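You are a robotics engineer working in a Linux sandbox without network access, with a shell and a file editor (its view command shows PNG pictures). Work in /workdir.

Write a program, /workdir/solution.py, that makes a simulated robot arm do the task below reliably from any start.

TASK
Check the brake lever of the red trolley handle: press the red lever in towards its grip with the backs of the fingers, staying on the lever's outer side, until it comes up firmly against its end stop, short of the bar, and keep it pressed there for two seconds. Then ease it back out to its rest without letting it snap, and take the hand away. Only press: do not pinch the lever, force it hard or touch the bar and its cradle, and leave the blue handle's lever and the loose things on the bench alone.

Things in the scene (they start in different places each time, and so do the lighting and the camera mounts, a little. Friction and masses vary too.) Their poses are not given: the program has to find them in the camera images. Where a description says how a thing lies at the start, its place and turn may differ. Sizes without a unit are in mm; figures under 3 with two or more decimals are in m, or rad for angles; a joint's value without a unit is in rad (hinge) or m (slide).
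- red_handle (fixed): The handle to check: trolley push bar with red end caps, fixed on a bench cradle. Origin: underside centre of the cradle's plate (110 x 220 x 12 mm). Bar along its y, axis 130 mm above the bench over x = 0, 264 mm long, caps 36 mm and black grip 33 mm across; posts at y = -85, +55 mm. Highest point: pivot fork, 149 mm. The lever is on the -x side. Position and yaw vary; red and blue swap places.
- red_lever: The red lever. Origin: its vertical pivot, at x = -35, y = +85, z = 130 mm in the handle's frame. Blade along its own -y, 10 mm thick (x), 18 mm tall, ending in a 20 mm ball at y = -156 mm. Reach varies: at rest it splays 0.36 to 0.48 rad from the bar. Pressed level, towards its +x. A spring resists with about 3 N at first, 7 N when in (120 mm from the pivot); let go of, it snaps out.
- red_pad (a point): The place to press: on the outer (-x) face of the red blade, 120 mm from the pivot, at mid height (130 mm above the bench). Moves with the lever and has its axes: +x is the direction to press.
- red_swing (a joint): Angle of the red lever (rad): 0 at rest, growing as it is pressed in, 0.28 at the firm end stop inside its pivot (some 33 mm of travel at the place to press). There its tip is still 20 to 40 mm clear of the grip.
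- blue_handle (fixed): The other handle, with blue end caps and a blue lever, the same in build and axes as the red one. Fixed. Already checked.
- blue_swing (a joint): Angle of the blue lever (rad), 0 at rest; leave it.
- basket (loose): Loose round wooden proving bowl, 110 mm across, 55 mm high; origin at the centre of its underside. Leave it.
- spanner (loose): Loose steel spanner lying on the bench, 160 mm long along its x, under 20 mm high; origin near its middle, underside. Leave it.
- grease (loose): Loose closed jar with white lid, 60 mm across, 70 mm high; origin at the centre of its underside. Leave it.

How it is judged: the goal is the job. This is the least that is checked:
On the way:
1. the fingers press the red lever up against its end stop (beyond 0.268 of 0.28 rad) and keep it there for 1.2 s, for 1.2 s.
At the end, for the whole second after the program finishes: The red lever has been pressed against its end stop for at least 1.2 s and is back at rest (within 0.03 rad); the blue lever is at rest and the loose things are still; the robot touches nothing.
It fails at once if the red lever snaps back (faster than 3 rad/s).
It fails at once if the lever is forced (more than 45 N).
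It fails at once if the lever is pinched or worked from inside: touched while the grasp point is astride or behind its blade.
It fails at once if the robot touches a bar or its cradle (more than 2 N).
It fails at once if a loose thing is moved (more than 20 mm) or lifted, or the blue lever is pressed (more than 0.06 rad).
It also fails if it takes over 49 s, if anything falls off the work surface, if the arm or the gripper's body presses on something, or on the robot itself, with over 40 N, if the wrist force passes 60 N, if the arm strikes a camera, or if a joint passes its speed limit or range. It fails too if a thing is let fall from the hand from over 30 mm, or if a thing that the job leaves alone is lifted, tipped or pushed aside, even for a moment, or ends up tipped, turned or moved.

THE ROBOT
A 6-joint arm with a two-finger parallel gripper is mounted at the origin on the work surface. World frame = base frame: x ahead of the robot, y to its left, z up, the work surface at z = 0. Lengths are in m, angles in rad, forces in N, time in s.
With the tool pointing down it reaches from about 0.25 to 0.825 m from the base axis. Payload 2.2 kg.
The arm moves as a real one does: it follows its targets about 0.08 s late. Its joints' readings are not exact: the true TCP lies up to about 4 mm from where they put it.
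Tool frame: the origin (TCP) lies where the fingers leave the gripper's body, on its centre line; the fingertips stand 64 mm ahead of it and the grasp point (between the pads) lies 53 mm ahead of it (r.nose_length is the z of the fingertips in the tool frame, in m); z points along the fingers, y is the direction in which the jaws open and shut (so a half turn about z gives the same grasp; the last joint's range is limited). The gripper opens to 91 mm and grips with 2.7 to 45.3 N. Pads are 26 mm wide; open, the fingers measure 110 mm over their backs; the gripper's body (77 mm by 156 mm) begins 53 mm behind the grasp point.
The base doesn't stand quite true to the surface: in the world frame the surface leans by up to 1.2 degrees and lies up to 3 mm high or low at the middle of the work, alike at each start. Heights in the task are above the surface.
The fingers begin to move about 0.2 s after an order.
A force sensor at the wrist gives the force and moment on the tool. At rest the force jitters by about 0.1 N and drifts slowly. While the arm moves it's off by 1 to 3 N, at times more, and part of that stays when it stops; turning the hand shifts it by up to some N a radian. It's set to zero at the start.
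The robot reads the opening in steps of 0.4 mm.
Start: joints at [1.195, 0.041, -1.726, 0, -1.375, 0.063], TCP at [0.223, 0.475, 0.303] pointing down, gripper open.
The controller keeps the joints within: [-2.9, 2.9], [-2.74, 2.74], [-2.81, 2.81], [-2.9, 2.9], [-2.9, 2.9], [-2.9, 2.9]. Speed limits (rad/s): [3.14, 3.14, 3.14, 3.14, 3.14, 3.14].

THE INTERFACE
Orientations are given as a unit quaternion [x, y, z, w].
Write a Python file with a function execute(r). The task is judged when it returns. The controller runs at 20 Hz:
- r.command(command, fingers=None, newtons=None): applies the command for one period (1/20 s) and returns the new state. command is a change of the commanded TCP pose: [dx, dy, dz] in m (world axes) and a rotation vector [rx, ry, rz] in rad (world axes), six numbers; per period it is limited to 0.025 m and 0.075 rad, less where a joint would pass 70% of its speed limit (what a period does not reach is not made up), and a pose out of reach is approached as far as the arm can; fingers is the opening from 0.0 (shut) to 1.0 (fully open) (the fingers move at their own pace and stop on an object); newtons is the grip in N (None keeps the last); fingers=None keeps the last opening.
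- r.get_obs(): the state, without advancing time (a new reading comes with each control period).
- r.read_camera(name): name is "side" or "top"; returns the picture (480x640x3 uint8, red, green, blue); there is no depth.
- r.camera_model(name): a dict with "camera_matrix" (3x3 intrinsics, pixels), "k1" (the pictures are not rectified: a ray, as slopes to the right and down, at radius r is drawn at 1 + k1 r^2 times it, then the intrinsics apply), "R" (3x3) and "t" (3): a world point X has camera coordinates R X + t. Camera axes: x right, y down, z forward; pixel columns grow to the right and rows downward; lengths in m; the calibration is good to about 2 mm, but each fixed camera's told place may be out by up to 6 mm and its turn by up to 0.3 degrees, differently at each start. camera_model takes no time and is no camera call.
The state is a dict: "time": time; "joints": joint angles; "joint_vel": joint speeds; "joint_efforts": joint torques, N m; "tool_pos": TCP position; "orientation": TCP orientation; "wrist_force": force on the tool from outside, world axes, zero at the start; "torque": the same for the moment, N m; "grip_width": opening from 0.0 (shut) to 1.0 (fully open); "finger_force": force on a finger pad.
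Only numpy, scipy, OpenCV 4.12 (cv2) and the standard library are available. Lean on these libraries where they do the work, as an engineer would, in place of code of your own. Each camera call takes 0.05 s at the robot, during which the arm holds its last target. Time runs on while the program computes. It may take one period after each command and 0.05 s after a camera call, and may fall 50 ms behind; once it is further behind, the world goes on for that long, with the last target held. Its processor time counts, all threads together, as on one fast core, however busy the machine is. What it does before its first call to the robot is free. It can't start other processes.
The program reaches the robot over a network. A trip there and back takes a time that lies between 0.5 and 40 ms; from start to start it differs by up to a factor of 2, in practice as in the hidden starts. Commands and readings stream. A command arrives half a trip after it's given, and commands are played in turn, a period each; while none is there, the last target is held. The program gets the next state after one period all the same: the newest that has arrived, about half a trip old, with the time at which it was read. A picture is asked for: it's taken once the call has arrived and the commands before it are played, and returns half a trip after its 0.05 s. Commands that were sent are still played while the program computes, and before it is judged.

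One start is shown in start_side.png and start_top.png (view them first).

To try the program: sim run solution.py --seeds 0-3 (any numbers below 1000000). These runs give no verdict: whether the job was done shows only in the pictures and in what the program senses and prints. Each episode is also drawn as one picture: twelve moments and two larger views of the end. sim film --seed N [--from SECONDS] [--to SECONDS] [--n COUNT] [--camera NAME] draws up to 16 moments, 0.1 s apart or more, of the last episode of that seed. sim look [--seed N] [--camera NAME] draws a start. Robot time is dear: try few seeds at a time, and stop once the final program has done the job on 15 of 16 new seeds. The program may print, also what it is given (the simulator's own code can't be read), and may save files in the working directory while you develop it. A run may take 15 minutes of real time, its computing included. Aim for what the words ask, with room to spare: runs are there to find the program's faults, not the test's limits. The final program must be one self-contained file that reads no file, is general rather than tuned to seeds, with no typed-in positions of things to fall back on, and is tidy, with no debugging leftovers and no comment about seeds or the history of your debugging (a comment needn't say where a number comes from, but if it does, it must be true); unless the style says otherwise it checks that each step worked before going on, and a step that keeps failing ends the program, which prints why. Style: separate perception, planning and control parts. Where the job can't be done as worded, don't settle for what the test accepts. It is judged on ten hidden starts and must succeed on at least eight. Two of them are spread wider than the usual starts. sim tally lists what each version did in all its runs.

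View /workdir/start_side.png

View /workdir/start_top.png

```bash
cd /workdir; ls -la; sim --help; sim run --help; sim look --help; sim film --help; nproc; python3 -c "import cv2,scipy,numpy;print(cv2.__version__,scipy.__version__,numpy.__version__)"
```

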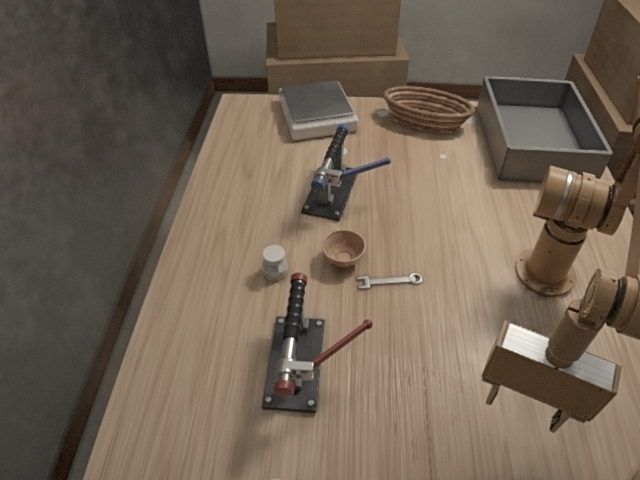

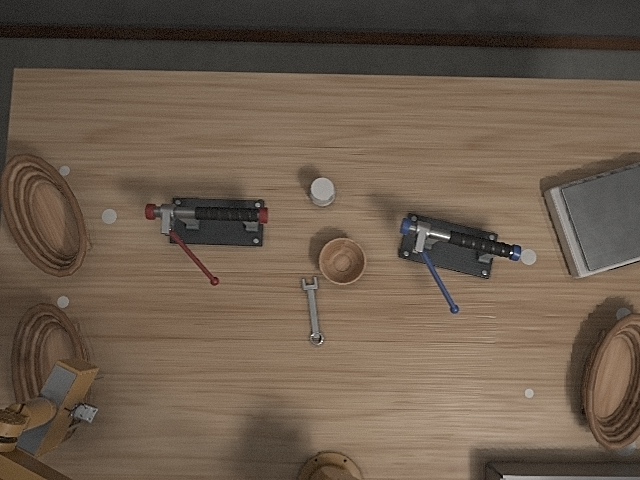

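```text
total 836
drwxr-xr-x  3 agent agent   4096 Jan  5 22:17 .
drwxr-xr-x 23 root  root    4096 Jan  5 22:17 ..
drwxr-xr-x  2 agent agent   4096 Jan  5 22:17 pics
-rw-r--r--  1 agent agent 389465 Jan  1  1970 start_side.png
-rw-r--r--  1 agent agent 446730 Jan  1  1970 start_top.png
usage: sim [-h] {run,look,film,tally} ...

positional arguments:
  {run,look,film,tally}

options:
  -h, --help            show this help message and exit
usage: sim run [-h] [--seeds SEEDS] [--film] program

positional arguments:
  program

options:
  -h, --help     show this help message and exit
  --seeds SEEDS
  --film
usage: sim look [-h] [--seed SEED] [--camera CAMERA]

options:
  -h, --help       show this help message and exit
  --seed SEED
  --camera CAMERA
usage: sim film [-h] [--seed SEED] [--from START] [--to STOP] [--n N]
                [--camera CAMERA]

options:
  -h, --help       show this help message and exit
  --seed SEED
  --from START
  --to STOP
  --n N
  --camera CAMERA
4
4.12.0 1.16.1 2.3.5
```

```bash
cd /workdir; for s in 1 2 3; do sim look --seed $s; done; sim look --seed 4 --camera top; ls -la pics; sim tally
```

```text
picture: /workdir/pics/look_1.png
picture: /workdir/pics/look_2.png
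picture: /workdir/pics/look_3.png
picture: /workdir/pics/look_4.png
total 1544
drwxr-xr-x 2 agent agent   4096 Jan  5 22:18 .
drwxr-xr-x 3 agent agent   4096 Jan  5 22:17 ..
-rw-r--r-- 1 agent agent 377822 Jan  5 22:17 look_1.png
-rw-r--r-- 1 agent agent 367708 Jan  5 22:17 look_2.png
-rw-r--r-- 1 agent agent 372636 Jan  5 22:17 look_3.png
-rw-r--r-- 1 agent agent 447071 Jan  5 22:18 look_4.png
no runs yet
```

```bash
cd /workdir; python3 -c "
import cv2,numpy as np
a=[cv2.imread(f'pics/look_{i}.png') for i in (1,2,3,4)]
print([x.shape for x in a])
cv2.imwrite('pics/m.png',np.vstack([np.hstack(a[:2]),np.hstack(a[2:])]))"
```

View /workdir/pics/m.png

```text
[(480, 640, 3), (480, 640, 3), (480, 640, 3), (480, 640, 3)]
```

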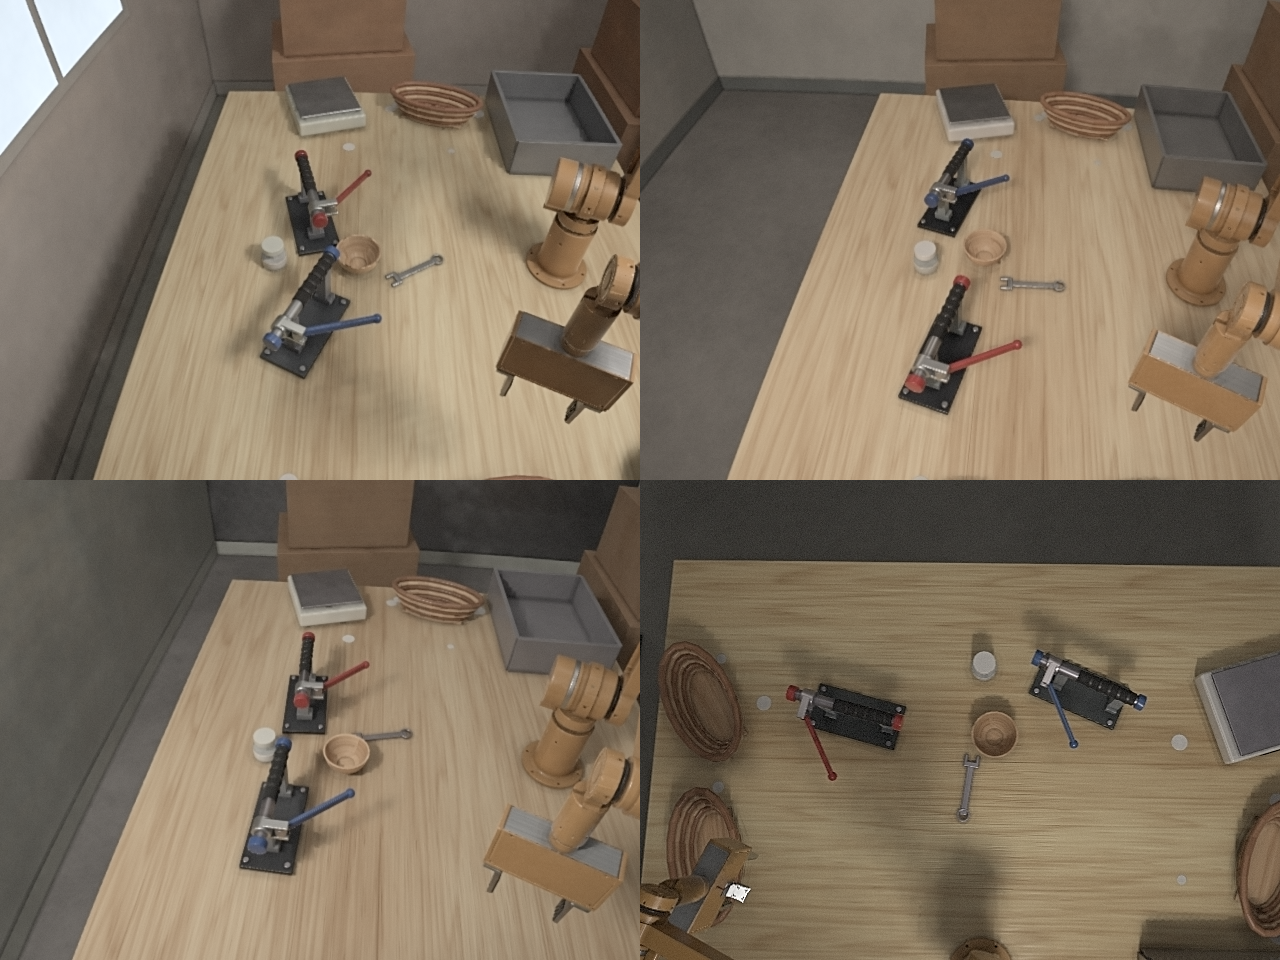

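```bash
cd /workdir; mkdir -p data; cat > cap.py <<'E'
import numpy as np, pickle, glob
def execute(r):
    d={}
    for n in ("top","side"):
        d[n]=[r.read_camera(n) for _ in range(3)]
        d[n+"_m"]=r.camera_model(n)
    d["obs"]=r.get_obs()
    k="%08x"%(int(abs(np.array(d["top_m"]["t"]).sum())*1e8))
    pickle.dump(d,open(f"/workdir/data/c_{k}.pkl","wb"))
    print(k,d["obs"],d["top_m"],d["side_m"],r.nose_length)
E
sim run cap.py --seeds 0-5; ls -lat data
```

```text
seed 0: ran (1.77 s)
  peaks (forces smoothed over 0.04 s; joint_speed as a share of its limit): {'wrist_N': 0.02, 'joint_speed': 0.0}
  printed:
    0b7470d5 {'time': 0.4583, 'joints': array([ 1.19460677e+00,  4.16211092e-02, -1.72704637e+00,  1.16469602e-04,
           -1.37458248e+00,  6.25921584e-02]), 'joint_vel': array([-7.99729000e-05,  2.17529496e-04,  2.15772789e-04, -3.23138515e-03,
           -1.91695942e-03,  2.45103899e-03]), 'joint_efforts': array([ 8.34731129e-02, -2.26554970e+01,  1.27200450e+01, -4.36221105e-01,
           -4.08140305e-02,  3.43377808e-03]), 'tool_pos': array([0.22290528, 0.47499915, 0.30195012]), 'orientation': array([ 8.44054666e-01,  5.36256497e-01, -7.03838003e-04,  4.41066692e-04]), 'wrist_force': array([ 0.00754938, -0.09410756,  0.02060791]), 'torque': array([-0.02040898, -0.00804689,  0.01928782]), 'finger_force': 0.0, 'grip_width': 1.001773981603154} {'camera_matrix': array([[600.75138655,   0.        , 331.97208894],
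           [  0.        , 600.75138655, 234.52097783],
           [  0.        ,   0.        ,   1.        ]]), 'k1': -0.010582240756348237, 'R': array([[-0.00731087, -0.99996801, -0.00324369],
           [-0.98740946,  0.00773156, -0.15799614],
           [ 0.15801617,  0.00204776, -0.9874344 ]]), 't': array([0.01271786, 0.57629218, 1.33279433])} {'camera_matrix': array([[498.69245714,   0.        , 327.51467184],
           [  0.        , 498.69245714, 238.17845144],
           [  0.        ,   0.        ,   1.        ]]), 'k1': -0.11179947440909621, 'R': array([[-0.99582818, -0.0909799 ,  0.00699236],
           [-0.0710631 ,  0.72519056, -0.68487129],
           [ 0.05723873, -0.68251103, -0.72863051]]), 't': array([0.56568734, 0.10248896, 1.18960693])} 0.0643
seed 1: ran (1.77 s)
  peaks (forces smoothed over 0.04 s; joint_speed as a share of its limit): {'wrist_N': 0.02, 'joint_speed': 0.0}
  printed:
    0bae2660 {'time': 0.4583, 'joints': array([ 1.19456594e+00,  4.16543210e-02, -1.72704756e+00,  7.57735593e-05,
           -1.37456305e+00,  6.26200476e-02]), 'joint_vel': array([ 0.00017659,  0.00075555,  0.00014916, -0.00128681, -0.00079136,
            0.00024905]), 'joint_efforts': array([ 8.75060323e-02, -2.26511382e+01,  1.27264087e+01, -4.42522017e-01,
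           -3.88162907e-02, -2.00070400e-03]), 'tool_pos': array([0.22293576, 0.47499244, 0.30193386]), 'orientation': array([ 8.44070952e-01,  5.36230852e-01, -6.98161686e-04,  4.61603613e-04]), 'wrist_force': array([-0.1126595 , -0.09004379, -0.09727733]), 'torque': array([-0.00734368,  0.00578924, -0.00312701]), 'finger_force': 0.0, 'grip_width': 1.001773981603154} {'camera_matrix': array([[600.75138655,   0.        , 331.97208894],
           [  0.        , 600.75138655, 234.52097783],
           [  0.        ,   0.        ,   1.        ]]), 'k1': -0.010582240756348237, 'R': array([[-0.01989418, -0.99975987, -0.00918849],
           [-0.98602335,  0.0211397 , -0.16526058],
           [ 0.16541514,  0.00577234, -0.98620713]]), 't': array([0.03591015, 0.57177264, 1.35194185])} {'camera_matrix': array([[498.69245714,   0.        , 327.51467184],
           [  0.        , 498.69245714, 238.17845144],
           [  0.        ,   0.        ,   1.        ]]), 'k1': -0.11179947440909621, 'R': array([[-0.99821555, -0.05535449, -0.02239615],
           [-0.02539382,  0.73296907, -0.67978783],
           [ 0.054045  , -0.67800607, -0.73306679]]), 't': array([0.5667705 , 0.06803255, 1.21211063])} 0.0643
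seed 2: ran (1.83 s)
  peaks (forces smoothed over 0.04 s; joint_speed as a share of its limit): {'wrist_N': 0.02, 'joint_speed': 0.0}
  printed:
    0b8d47a1 {'time': 0.5167, 'joints': array([ 1.19459210e+00,  4.16402024e-02, -1.72702291e+00,  1.04305381e-04,
           -1.37458904e+00,  6.26054216e-02]), 'joint_vel': array([-7.34335471e-04, -1.72763432e-03, -1.65951850e-03,  1.12210098e-03,
           -5.05061820e-05, -1.68947191e-03]), 'joint_efforts': array([ 9.00300141e-02, -2.29325990e+01,  1.27212392e+01, -4.42429868e-01,
           -4.32551109e-02,  1.46873199e-03]), 'tool_pos': array([0.22291763, 0.47500182, 0.30195255]), 'orientation': array([ 8.44061518e-01,  5.36245711e-01, -7.01215907e-04,  4.46533644e-04]), 'wrist_force': array([-0.01860408, -0.09257026, -0.08673086]), 'torque': array([ 0.00094439, -0.0024506 , -0.00357922]), 'finger_force': 0.0, 'grip_width': 1.001773981603154} {'camera_matrix': array([[600.75138655,   0.        , 331.97208894],
           [  0.        , 600.75138655, 234.52097783],
           [  0.        ,   0.        ,   1.        ]]), 'k1': -0.010582240756348237, 'R': array([[ 0.01430365, -0.99970986,  0.01938034],
           [-0.98667078, -0.01725396, -0.16181183],
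           [ 0.16209927, -0.01680752, -0.98663131]]), 't': array([1.10142187e-04, 5.80097617e-01, 1.35787514e+00])} {'camera_matrix': array([[498.69245714,   0.        , 327.51467184],
           [  0.        , 498.69245714, 238.17845144],
           [  0.        ,   0.        ,   1.        ]]), 'k1': -0.11179947440909621, 'R': array([[-0.99501902, -0.09947914, -0.00640738],
           [-0.06859063,  0.72987031, -0.68013576],
           [ 0.07233588, -0.67630853, -0.73305818]]), 't': array([0.58211473, 0.10426091, 1.22037191])} 0.0643
seed 3: ran (1.8 s)
  peaks (forces smoothed over 0.04 s; joint_speed as a share of its limit): {'wrist_N': 0.02, 'joint_speed': 0.0}
  printed:
    0b9f7d41 {'time': 0.4833, 'joints': array([ 1.19457859e+00,  4.16378482e-02, -1.72703775e+00,  1.34533636e-04,
           -1.37461260e+00,  6.25813243e-02]), 'joint_vel': array([-0.00343286, -0.00060324, -0.00287427, -0.00087535,  0.00152416,
           -0.00203997]), 'joint_efforts': array([ 8.37047211e-02, -2.28096748e+01,  1.27271192e+01, -4.46654492e-01,
           -4.98655455e-02,  4.16733438e-03]), 'tool_pos': array([0.2229135 , 0.47499118, 0.30194497]), 'orientation': array([ 8.44060251e-01,  5.36247676e-01, -7.24515983e-04,  4.45127983e-04]), 'wrist_force': array([-0.01109776, -0.02012268,  0.04319257]), 'torque': array([ 0.00462924,  0.01425556, -0.00018213]), 'finger_force': 0.0, 'grip_width': 1.001773981603154} {'camera_matrix': array([[600.75138655,   0.        , 331.97208894],
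           [  0.        , 600.75138655, 234.52097783],
           [  0.        ,   0.        ,   1.        ]]), 'k1': -0.010582240756348237, 'R': array([[ 0.02330154, -0.99968111, -0.00973273],
           [-0.99049288, -0.02176494, -0.13583134],
           [ 0.13557619,  0.01280528, -0.99068417]]), 't': array([0.02158435, 0.55700717, 1.37142513])} {'camera_matrix': array([[498.69245714,   0.        , 327.51467184],
           [  0.        , 498.69245714, 238.17845144],
           [  0.        ,   0.        ,   1.        ]]), 'k1': -0.11179947440909621, 'R': array([[-0.99626974, -0.08628281, -0.00136867],
           [-0.06011668,  0.70534487, -0.70631056],
           [ 0.06190785, -0.70359356, -0.70790079]]), 't': array([0.55168055, 0.11505724, 1.20306361])} 0.0643
seed 4: ran (1.75 s)
  peaks (forces smoothed over 0.04 s; joint_speed as a share of its limit): {'wrist_N': 0.02, 'joint_speed': 0.0}
  printed:
    0ba2d70b {'time': 0.4417, 'joints': array([ 1.19458267e+00,  4.15950158e-02, -1.72703821e+00,  1.27979905e-04,
           -1.37459262e+00,  6.26168724e-02]), 'joint_vel': array([ 0.00035815,  0.00108646, -0.00107712, -0.0004725 , -0.00038641,
            0.00344025]), 'joint_efforts': array([ 9.39473500e-02, -2.25562264e+01,  1.27260164e+01, -4.36137121e-01,
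           -4.31950541e-02, -2.43174169e-03]), 'tool_pos': array([0.22291384, 0.47499371, 0.30196744]), 'orientation': array([ 8.44068366e-01,  5.36234950e-01, -6.97404902e-04,  4.29412443e-04]), 'wrist_force': array([-0.03306697, -0.02842164,  0.0448902 ]), 'torque': array([-0.00349856, -0.00014172, -0.00722229]), 'finger_force': 0.0, 'grip_width': 1.001773981603154} {'camera_matrix': array([[600.75138655,   0.        , 331.97208894],
           [  0.        , 600.75138655, 234.52097783],
           [  0.        ,   0.        ,   1.        ]]), 'k1': -0.010582240756348237, 'R': array([[ 0.01199407, -0.99979887, -0.01607383],
           [-0.98587669, -0.00913859, -0.16722334],
           [ 0.16704282,  0.01785251, -0.985788  ]]), 't': array([0.02180017, 0.57646521, 1.35394721])} {'camera_matrix': array([[498.69245714,   0.        , 327.51467184],
           [  0.        , 498.69245714, 238.17845144],
           [  0.        ,   0.        ,   1.        ]]), 'k1': -0.11179947440909621, 'R': array([[-0.99947825, -0.0322036 , -0.00247949],
           [-0.02216967,  0.73983552, -0.67242242],
           [ 0.02348883, -0.67201662, -0.74016345]]), 't': array([0.54461239, 0.08416802, 1.22147181])} 0.0643
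seed 5: ran (1.83 s)
  peaks (forces smoothed over 0.04 s; joint_speed as a share of its limit): {'wrist_N': 0.02, 'joint_speed': 0.0}
  printed:
    0b86d32a {'time': 0.5167, 'joints': array([ 1.19460503e+00,  4.16281851e-02, -1.72704961e+00,  1.11416821e-04,
           -1.37457112e+00,  6.26013325e-02]), 'joint_vel': array([ 0.0016896 , -0.00194757,  0.00033224,  0.00143432,  0.003519  ,
           -0.00013162]), 'joint_efforts': array([ 8.72980578e-02, -2.29312683e+01,  1.27201664e+01, -4.46588313e-01,
           -4.04332185e-02,  1.81872903e-03]), 'tool_pos': array([0.22290794, 0.4750002 , 0.30194498]), 'orientation': array([ 8.44057329e-01,  5.36252307e-01, -7.01956479e-04,  4.42765816e-04]), 'wrist_force': array([ 0.01926362,  0.03748691, -0.07565817]), 'torque': array([-0.00689783, -0.00465315,  0.01268155]), 'finger_force': 0.0, 'grip_width': 1.001773981603154} {'camera_matrix': array([[600.75138655,   0.        , 331.97208894],
           [  0.        , 600.75138655, 234.52097783],
           [  0.        ,   0.        ,   1.        ]]), 'k1': -0.010582240756348237, 'R': array([[-0.01618998, -0.99982316,  0.00956726],
           [-0.98789134,  0.01451868, -0.15446652],
           [ 0.1543003 , -0.01195223, -0.9879517 ]]), 't': array([0.01999057, 0.56546471, 1.3483973 ])} {'camera_matrix': array([[498.69245714,   0.        , 327.51467184],
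           [  0.        , 498.69245714, 238.17845144],
           [  0.        ,   0.        ,   1.        ]]), 'k1': -0.11179947440909621, 'R': array([[-0.99744597, -0.06612027, -0.027012  ],
           [-0.02926458,  0.72331049, -0.68990254],
           [ 0.0651546 , -0.68735001, -0.72339812]]), 't': array([0.56235747, 0.09289174, 1.20753188])} 0.0643
6 run
total 32432
-rw-r--r-- 1 agent agent 5531286 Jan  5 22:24 c_0b86d32a.pkl
drwxr-xr-x 2 agent agent    4096 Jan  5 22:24 .
-rw-r--r-- 1 agent agent 5531286 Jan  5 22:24 c_0ba2d70b.pkl
-rw-r--r-- 1 agent agent 5531286 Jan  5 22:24 c_0b7470d5.pkl
-rw-r--r-- 1 agent agent 5531286 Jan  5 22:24 c_0bae2660.pkl
-rw-r--r-- 1 agent agent 5531286 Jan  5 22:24 c_0b9f7d41.pkl
-rw-r--r-- 1 agent agent 5531286 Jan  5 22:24 c_0b8d47a1.pkl
drwxr-xr-x 4 agent agent    4096 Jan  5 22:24 ..
```

```bash
cd /workdir; i=0; for k in 0b7470d5 0bae2660 0b8d47a1 0b9f7d41 0ba2d70b 0b86d32a; do mv data/c_$k.pkl data/s$i.pkl; i=$((i+1)); done
cat > ortho.py <<'E'
import pickle,cv2,numpy as np
def proj(m,P):
    c=P@np.array(m['R']).T+m['t']; s=c[...,:2]/c[...,2:]
    s=s*(1+m['k1']*(s**2).sum(-1,keepdims=True)); K=m['camera_matrix']
    return s*[K[0,0],K[1,1]]+K[:2,2]
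if __name__=="__main__":
  rows=[]
  for i in (0,1):
    d=pickle.load(open(f'data/s{i}.pkl','rb'))
    X,Y=np.meshgrid(0.72-np.arange(400)*.001,0.55-np.arange(1100)*.001,indexing='ij')
    P=np.stack([X,Y,X*0+.13],-1)
    for n in('top','side'):
        im=np.mean(d[n],0).astype(np.uint8)
        uv=proj(d[n+'_m'],P).astype(np.float32)
        rows.append(cv2.remap(im,uv[...,0],uv[...,1],cv2.INTER_CUBIC)[...,::-1])
  cv2.imwrite('pics/o.png',np.vstack(rows))
E
python3 ortho.py
```

View /workdir/pics/o.png

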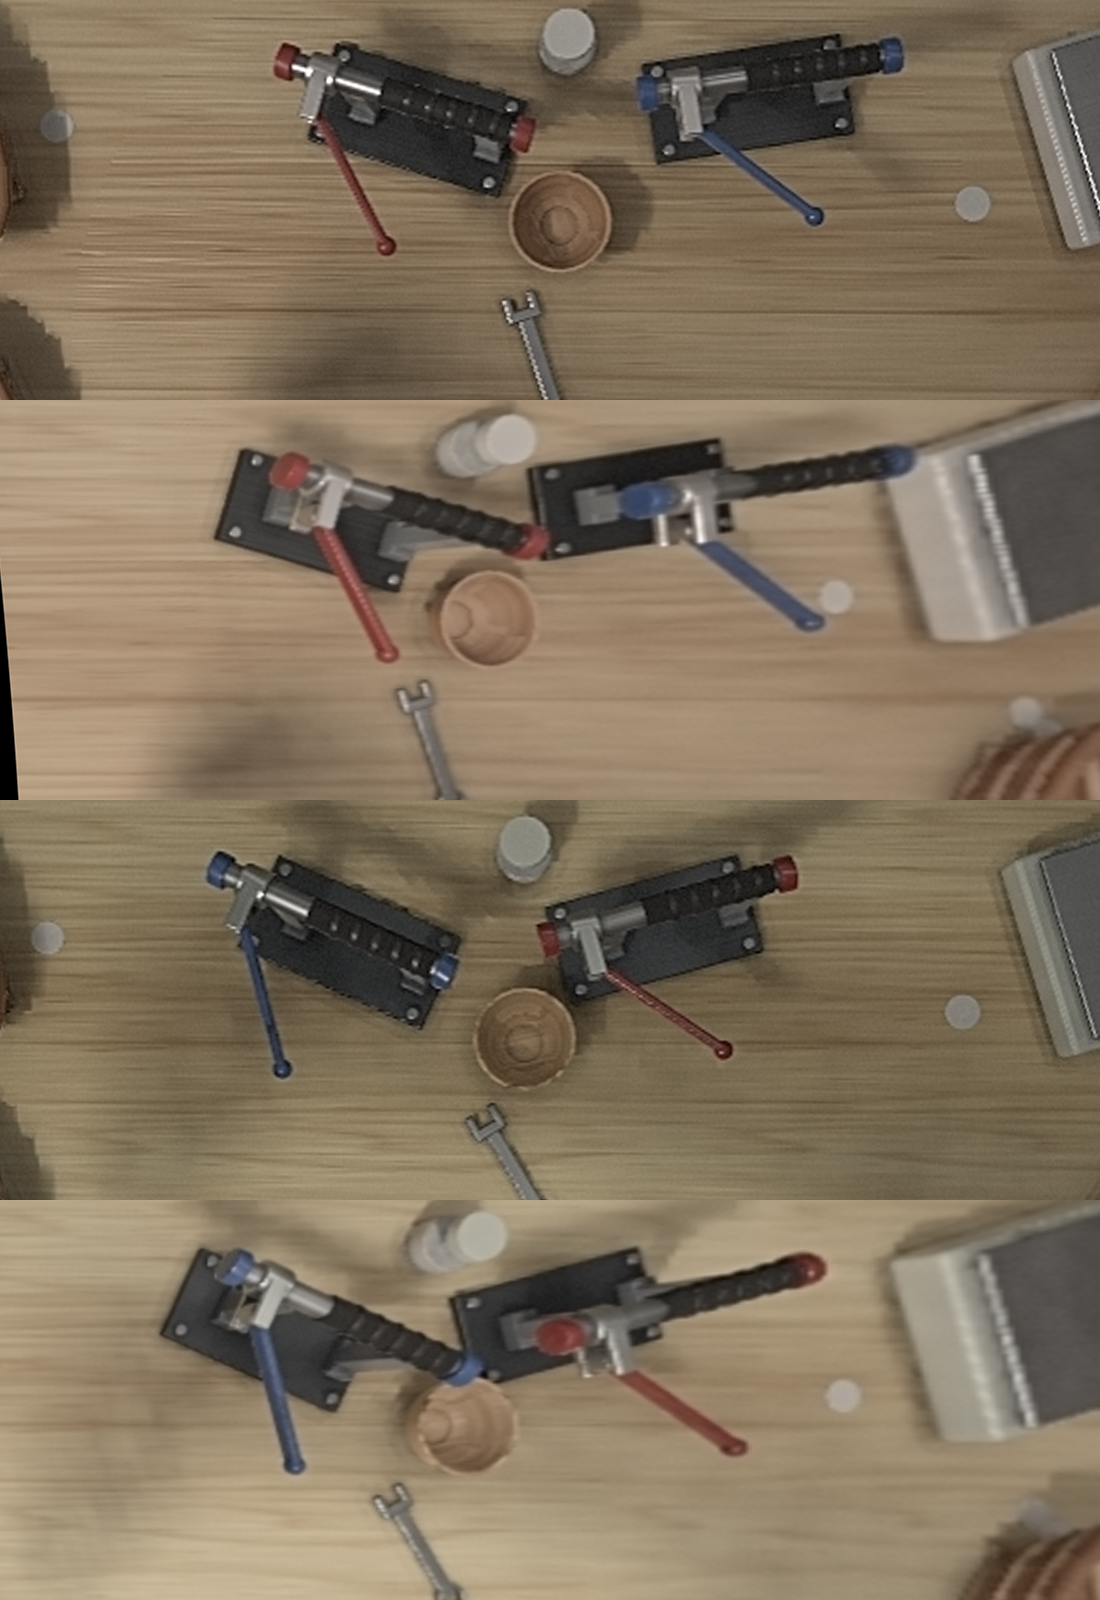

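```bash
cd /workdir; cat > col.py <<'E'
import pickle,cv2,numpy as np
rows=[]
for i in range(6):
    d=pickle.load(open(f'data/s{i}.pkl','rb')); row=[]
    for n in('top','side'):
        im=cv2.GaussianBlur(np.mean(d[n],0).astype(np.float32),(0,0),0.7)
        R,G,B=im[...,0],im[...,1],im[...,2]
        red=((R-G)-1.0*np.abs(G-B))/(R+G+B+30)
        row.append(cv2.applyColorMap(np.clip(red*255/.3,0,255).astype(np.uint8),cv2.COLORMAP_JET)[60:420])
    rows.append(np.hstack(row))
cv2.imwrite('pics/c.png',np.vstack(rows[:5]))
d=pickle.load(open(f'data/s2.pkl','rb'))
cv2.imwrite('pics/g.png',cv2.resize(np.mean(d['side'],0).astype(np.uint8)[300:460,460:640,::-1],None,fx=5,fy=5,interpolation=cv2.INTER_CUBIC))
E
python3 col.py
```

View /workdir/pics/c.png

View /workdir/pics/g.png

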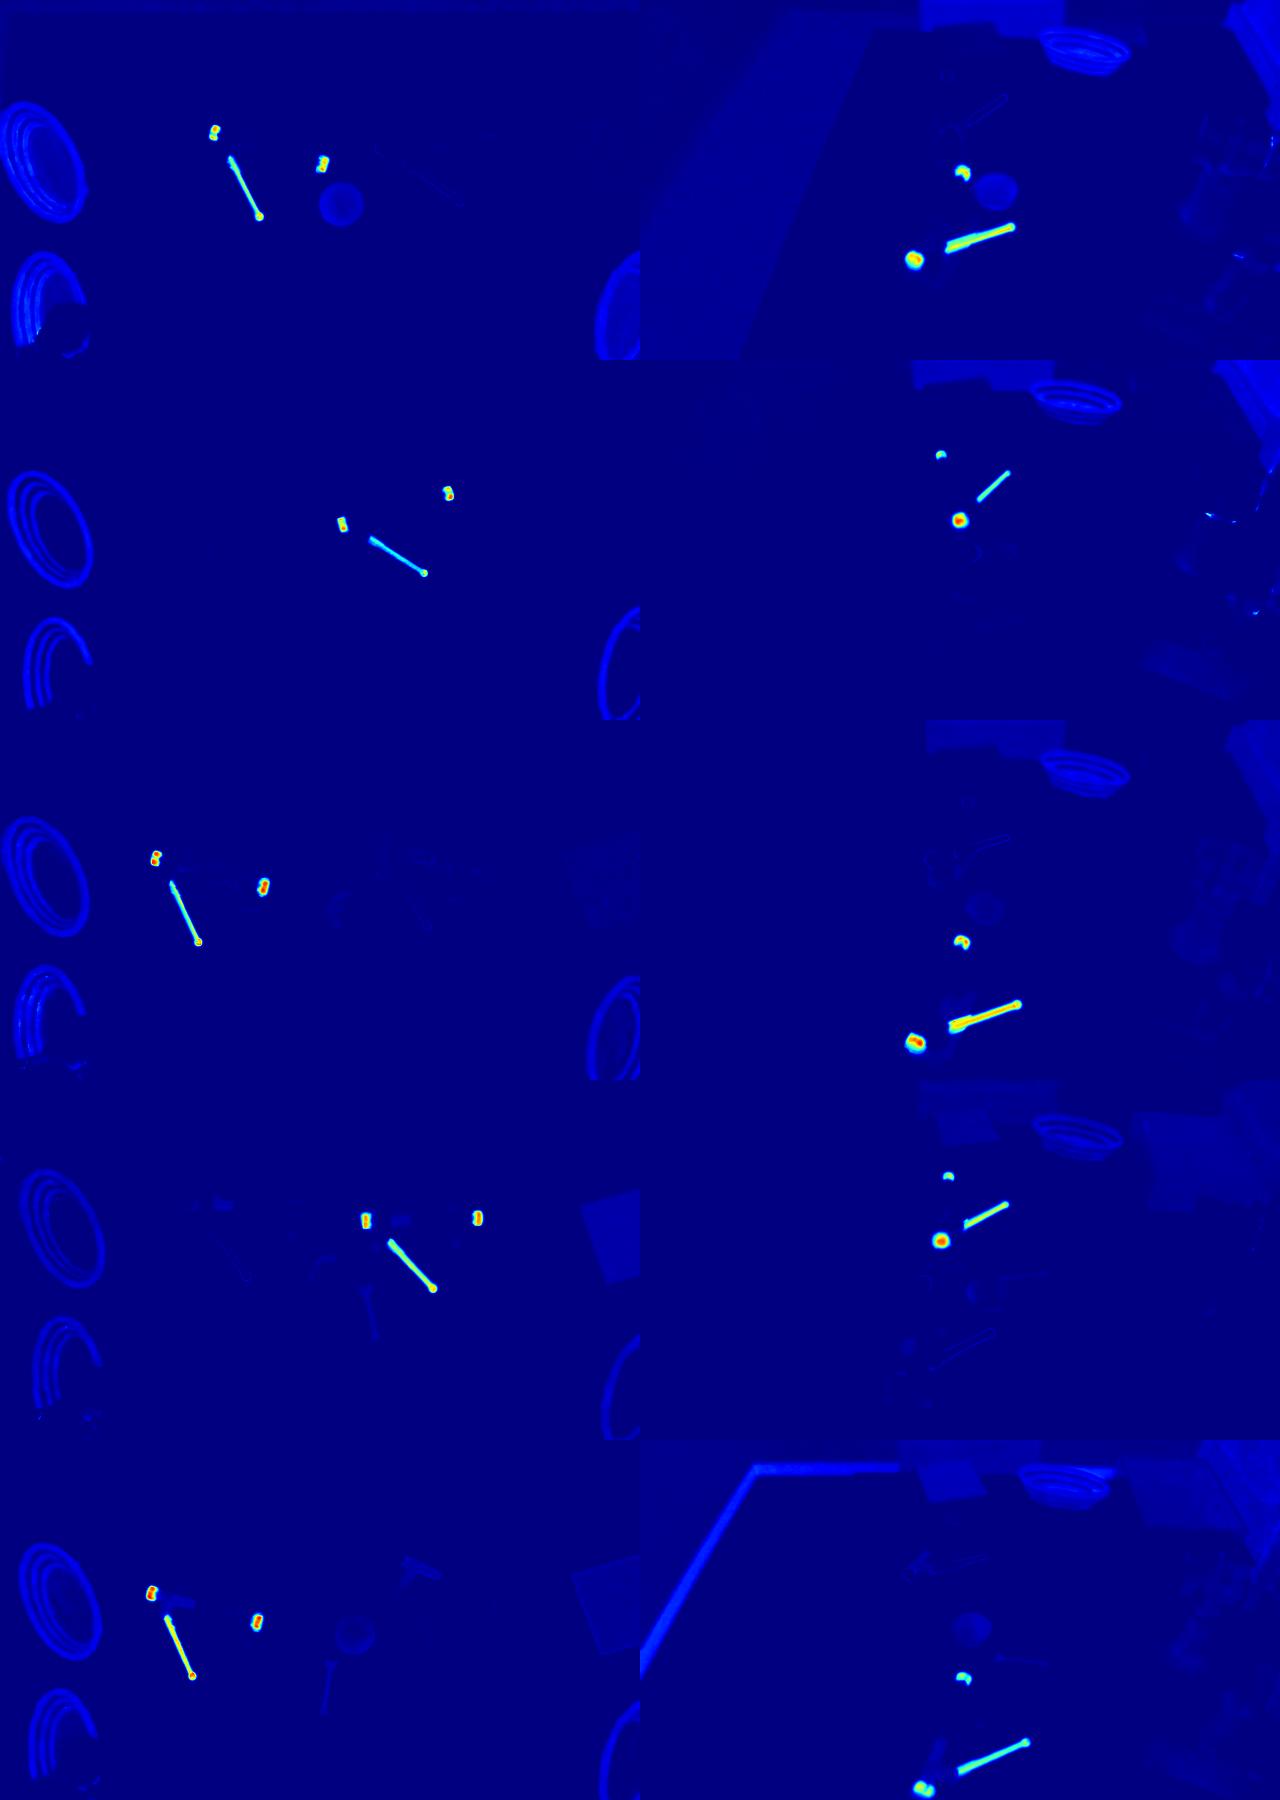

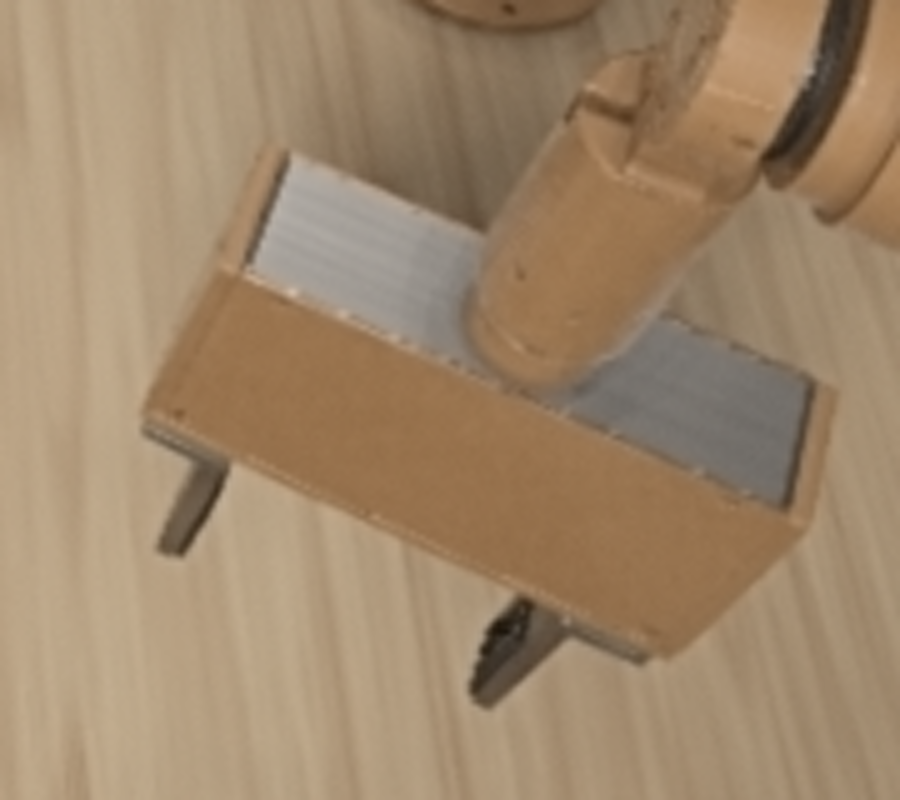

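```bash
cd /workdir; cat > solution.py <<'E'
"""Check the red brake lever: press it to its end stop, hold it, ease it back.

The cameras give the lever's pivot and direction. The shut fingers, pointing
down, follow the lever's arc on its outer side, and the end stop is found by
feel with the wrist force sensor.
"""
from dataclasses import dataclass
from itertools import permutations

import cv2
import numpy as np
from scipy.ndimage import map_coordinates
from scipy.spatial.transform import Rotation

# The handle (m, rad).
LEVER_HEIGHT = 0.130
CAP_SPACING = 0.246                 # between the centres of the end caps
PIVOT_IN_HANDLE = (-0.035, 0.085)
PRESS_RADIUS = 0.120
LEVER_LENGTH = 0.166                # from the pivot to the far side of the ball
BLADE_HALF_THICKNESS = 0.005
STOP_SWING = 0.28

# The robot.
PERIOD = 0.05
FINGER_THICKNESS = 0.0095
CAMERAS = ("top", "side")


class StepFailed(Exception):
    """A step did not work; the message says why."""


def unit(angle):
    return np.array([np.cos(angle), np.sin(angle)])


def heading(vector):
    return np.arctan2(vector[1], vector[0])


def wrap(angle):
    return (angle + np.pi) % (2 * np.pi) - np.pi


# ---------------------------------------------------------------- perception

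RED_THRESHOLDS = (0.07, 0.05, 0.10, 0.035)
SPLAYS_SEARCHED = np.arange(0.05, 1.4, 0.015)
CAMERA_AGREEMENT = 0.030


@dataclass
class Lever:
    """The red lever seen from above."""
    pivot: np.ndarray       # world x, y
    direction: float        # heading of the blade, from pivot to ball
    splay: float            # angle between blade and bar

    @property
    def pad(self):
        return self.pivot + PRESS_RADIUS * unit(self.direction)


class View:
    """How red one camera's picture is, and its mapping to the lever's plane."""

    def __init__(self, model, pictures):
        self.matrix = np.array(model["camera_matrix"], float)
        self.distortion = np.array([model["k1"], 0.0, 0.0, 0.0])
        self.rotation = np.array(model["R"], float)
        self.shift = np.array(model["t"], float)
        picture = np.mean(pictures, axis=0, dtype=np.float32)
        red, green, blue = cv2.split(cv2.GaussianBlur(picture, (0, 0), 0.7))
        # Wood, wicker and the arm have more green than blue; red paint has not.
        self.redness = (red - green - np.abs(green - blue)) / (red + green + blue + 30)

    def to_plane(self, pixels):
        slopes = cv2.undistortPoints(pixels.astype(float).reshape(-1, 1, 2),
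                                     self.matrix, self.distortion)[:, 0]
        rays = np.column_stack([slopes, np.ones(len(slopes))]) @ self.rotation
        eye = -self.rotation.T @ self.shift
        return eye[:2] + rays[:, :2] * (LEVER_HEIGHT - eye[2]) / rays[:, 2:]

    def redness_at(self, points):
        flat = points.reshape(-1, 2)
        world = np.column_stack([flat, np.full(len(flat), LEVER_HEIGHT)])
        pixels = cv2.projectPoints(world, cv2.Rodrigues(self.rotation)[0], self.shift,
                                   self.matrix, self.distortion)[0][:, 0]
        return map_coordinates(self.redness, pixels.T[::-1], order=1).reshape(points.shape[:-1])

    def red_blobs(self, threshold):
        """The red patches, each as points in the lever's plane."""
        count, labels, stats, _ = cv2.connectedComponentsWithStats(
            (self.redness > threshold).astype(np.uint8))
        areas = stats[:, cv2.CC_STAT_AREA]
        largest = sorted(range(1, count), key=lambda i: -areas[i])[:30]
        return [self.to_plane(np.argwhere(labels == i)[:, ::-1])
                for i in largest if areas[i] >= 12]


def match_handle(view, blobs, threshold):
    """The lever of the best pair of red caps that has a red blade beside it."""
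    caps = [blob.mean(axis=0) for blob in blobs if np.ptp(blob, axis=0).max() < 0.08]
    radii = np.linspace(0.04, 0.155, 24)
    best, best_score = None, 0.5 * threshold
    for near, far in permutations(caps, 2):
        if abs(np.linalg.norm(far - near) - CAP_SPACING) > 0.025:
            continue
        bar = heading(far - near)
        pivot = ((near + far) / 2 + PIVOT_IN_HANDLE[0] * unit(bar + np.pi / 2)
                 - PIVOT_IN_HANDLE[1] * unit(bar))
        blades = pivot + unit(bar - SPLAYS_SEARCHED).T[:, None] * radii[:, None]
        scores = np.percentile(view.redness_at(blades), 30, axis=1)
        if scores.max() > best_score:
            splay = SPLAYS_SEARCHED[scores.argmax()]
            best, best_score = Lever(pivot, bar - splay, splay), scores.max()
    return best


def fit_blade(rough, points):
    """Refine a lever with a line through its red points; None if they don't fit."""
    along = (points - rough.pivot) @ unit(rough.direction)
    across = (points - rough.pivot) @ unit(rough.direction + np.pi / 2)
    blade = points[(along > 0.04) & (along < 0.20) & (np.abs(across) < 0.02)]
    if len(blade) < 40:
        return None
    line = cv2.fitLine(blade.astype(np.float32), cv2.DIST_L2, 0, 1e-4, 1e-4).ravel().astype(float)
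    axis, centre = line[:2] * np.sign(line[:2] @ unit(rough.direction)), line[2:]
    pivot = centre + (((blade - centre) @ axis).max() - LEVER_LENGTH) * axis
    if np.linalg.norm(pivot - rough.pivot) > 0.02:
        return None
    pivot = (pivot + rough.pivot) / 2
    direction = heading(centre - pivot)
    return Lever(pivot, direction, rough.splay + wrap(rough.direction - direction))


def find_lever(view):
    for threshold in RED_THRESHOLDS:
        blobs = view.red_blobs(threshold)
        rough = match_handle(view, blobs, threshold)
        lever = rough and fit_blade(rough, np.vstack(blobs))
        if lever:
            return lever
    return None


def sight_lever(r):
    """The red lever by camera name, for the cameras that can make it out."""
    sightings = {}
    for name in CAMERAS:
        lever = find_lever(View(r.camera_model(name), [r.read_camera(name) for _ in range(3)]))
        if lever:
            sightings[name] = lever
    return sightings


def merge(sightings):
    """The mean of the cameras' sightings; None if there are none or they disagree."""
    levers = list(sightings.values())
    if not levers or np.linalg.norm(levers[0].pad - levers[-1].pad) > CAMERA_AGREEMENT:
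        return None
    return Lever(np.mean([lever.pivot for lever in levers], axis=0),
                 heading(sum(unit(lever.direction) for lever in levers)),
                 np.mean([lever.splay for lever in levers]))
E
cat > off.py <<'E'
import pickle,glob,time,numpy as np, solution as S
np.set_printoptions(precision=4,suppress=True)
for f in sorted(glob.glob('data/s*.pkl')):
    d=pickle.load(open(f,'rb')); t=time.time()
    L={n:S.find_lever(S.View(d[n+'_m'],d[n])) for n in S.CAMERAS}
    print(f,*[f"{l.pivot} {l.direction:.3f} {l.splay:.3f}" for l in L.values()],(L['top'].pad-L['side'].pad)*1e3,round(time.time()-t,3))
E
python3 off.py; cp solution.py perc.py
cat > exp_tail.py <<'E'

import pickle
def execute(r):
    log=[];pics={}
    sg=sight_lever(r); L=merge(sg); print(sg)
    o=r.get_obs(); st=dict(p=o['tool_pos'].copy(),R=Rotation.from_quat(o['orientation']),o=o)
    def down(yaw): return Rotation.from_euler('xz',[np.pi,yaw])
    def step(p,yaw,tag,s=0):
        R=down(yaw)
        o=r.command(np.r_[p-st['p'],(R*st['R'].inv()).as_rotvec()],fingers=0.0,newtons=30)
        st.update(p=p.copy(),R=R,o=o); log.append((tag,s,p.copy(),yaw,o)); return o
    def pose(s,z=0.110):
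        a=L.direction+s/PRESS_RADIUS
        return np.r_[L.pivot+PRESS_RADIUS*unit(a)-0.0145*unit(a+np.pi/2),z+r.nose_length],a+np.pi
    def move(p1,y1,y0,T,tag):
        p0=st['p'].copy();n=int(T/.05)
        for i in range(1,n+1):
            u=i/n;u=u**3*(10-15*u+6*u*u); step(p0+(p1-p0)*u,y0+(y1-y0)*u,tag)
    y0=heading(st['R'].as_matrix()[:,0])
    s=-0.025
    p,y=pose(s,.2); move(p,y,y0,3,'go')
    p,y=pose(s); move(p,y,y,1.5,'down')
    for i in range(10): step(p,y,'wait',s)
    f0=np.mean([l[-1]['wrist_force'] for l in log[-5:]],0)
    pics['pre']={n:r.read_camera(n) for n in CAMERAS}
    def F(): return -(st['o']['wrist_force']-f0)[:2]@unit(L.direction+s/PRESS_RADIUS+np.pi/2)
    while F()<13 and s<(L.splay-.08)*.12:
        s+=0.0003; step(*pose(s),'press',s)
    for i in range(40): step(*pose(s),'hold',s)
    print(s,F())
    pics['hold']={n:r.read_camera(n) for n in CAMERAS}
    while s>-0.025:
        s-=0.0006; step(*pose(s),'back',s)
    for i in range(10): step(*pose(s),'wait2',s)
    p,y=pose(s,.2); move(p,y,y,1.5,'up')
    pickle.dump(dict(log=log,pics=pics,f0=f0,L=vars(L),m={n:r.camera_model(n) for n in CAMERAS}),open('/workdir/data/e_%d.pkl'%int(L.pivot[1]*1000),'wb'))
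E
cat perc.py exp_tail.py > exp.py
```

```text
data/s0.pkl [0.6138 0.2368] -2.660 0.792 [0.6047 0.2319] -2.679 0.824 [10.0809  2.8209] 0.025
data/s1.pkl [ 0.559  -0.0438] -2.168 0.866 [ 0.5622 -0.0568] -2.180 0.879 [-2.0478 12.2119] 0.024
data/s2.pkl [0.5982 0.3722] -2.661 0.844 [0.598  0.3701] -2.680 0.865 [1.242  0.1007] 0.021
data/s3.pkl [ 0.5887 -0.0796] -2.383 0.857 [ 0.5873 -0.0841] -2.404 0.877 [3.0063 2.7104] 0.021
data/s4.pkl [0.565  0.4004] -2.666 0.834 [0.5664 0.396 ] -2.684 0.865 [-0.3899  2.507 ] 0.022
data/s5.pkl [ 0.4753 -0.2414] -2.563 0.860 [ 0.479  -0.2417] -2.578 0.869 [-2.7242 -1.1616] 0.022
```

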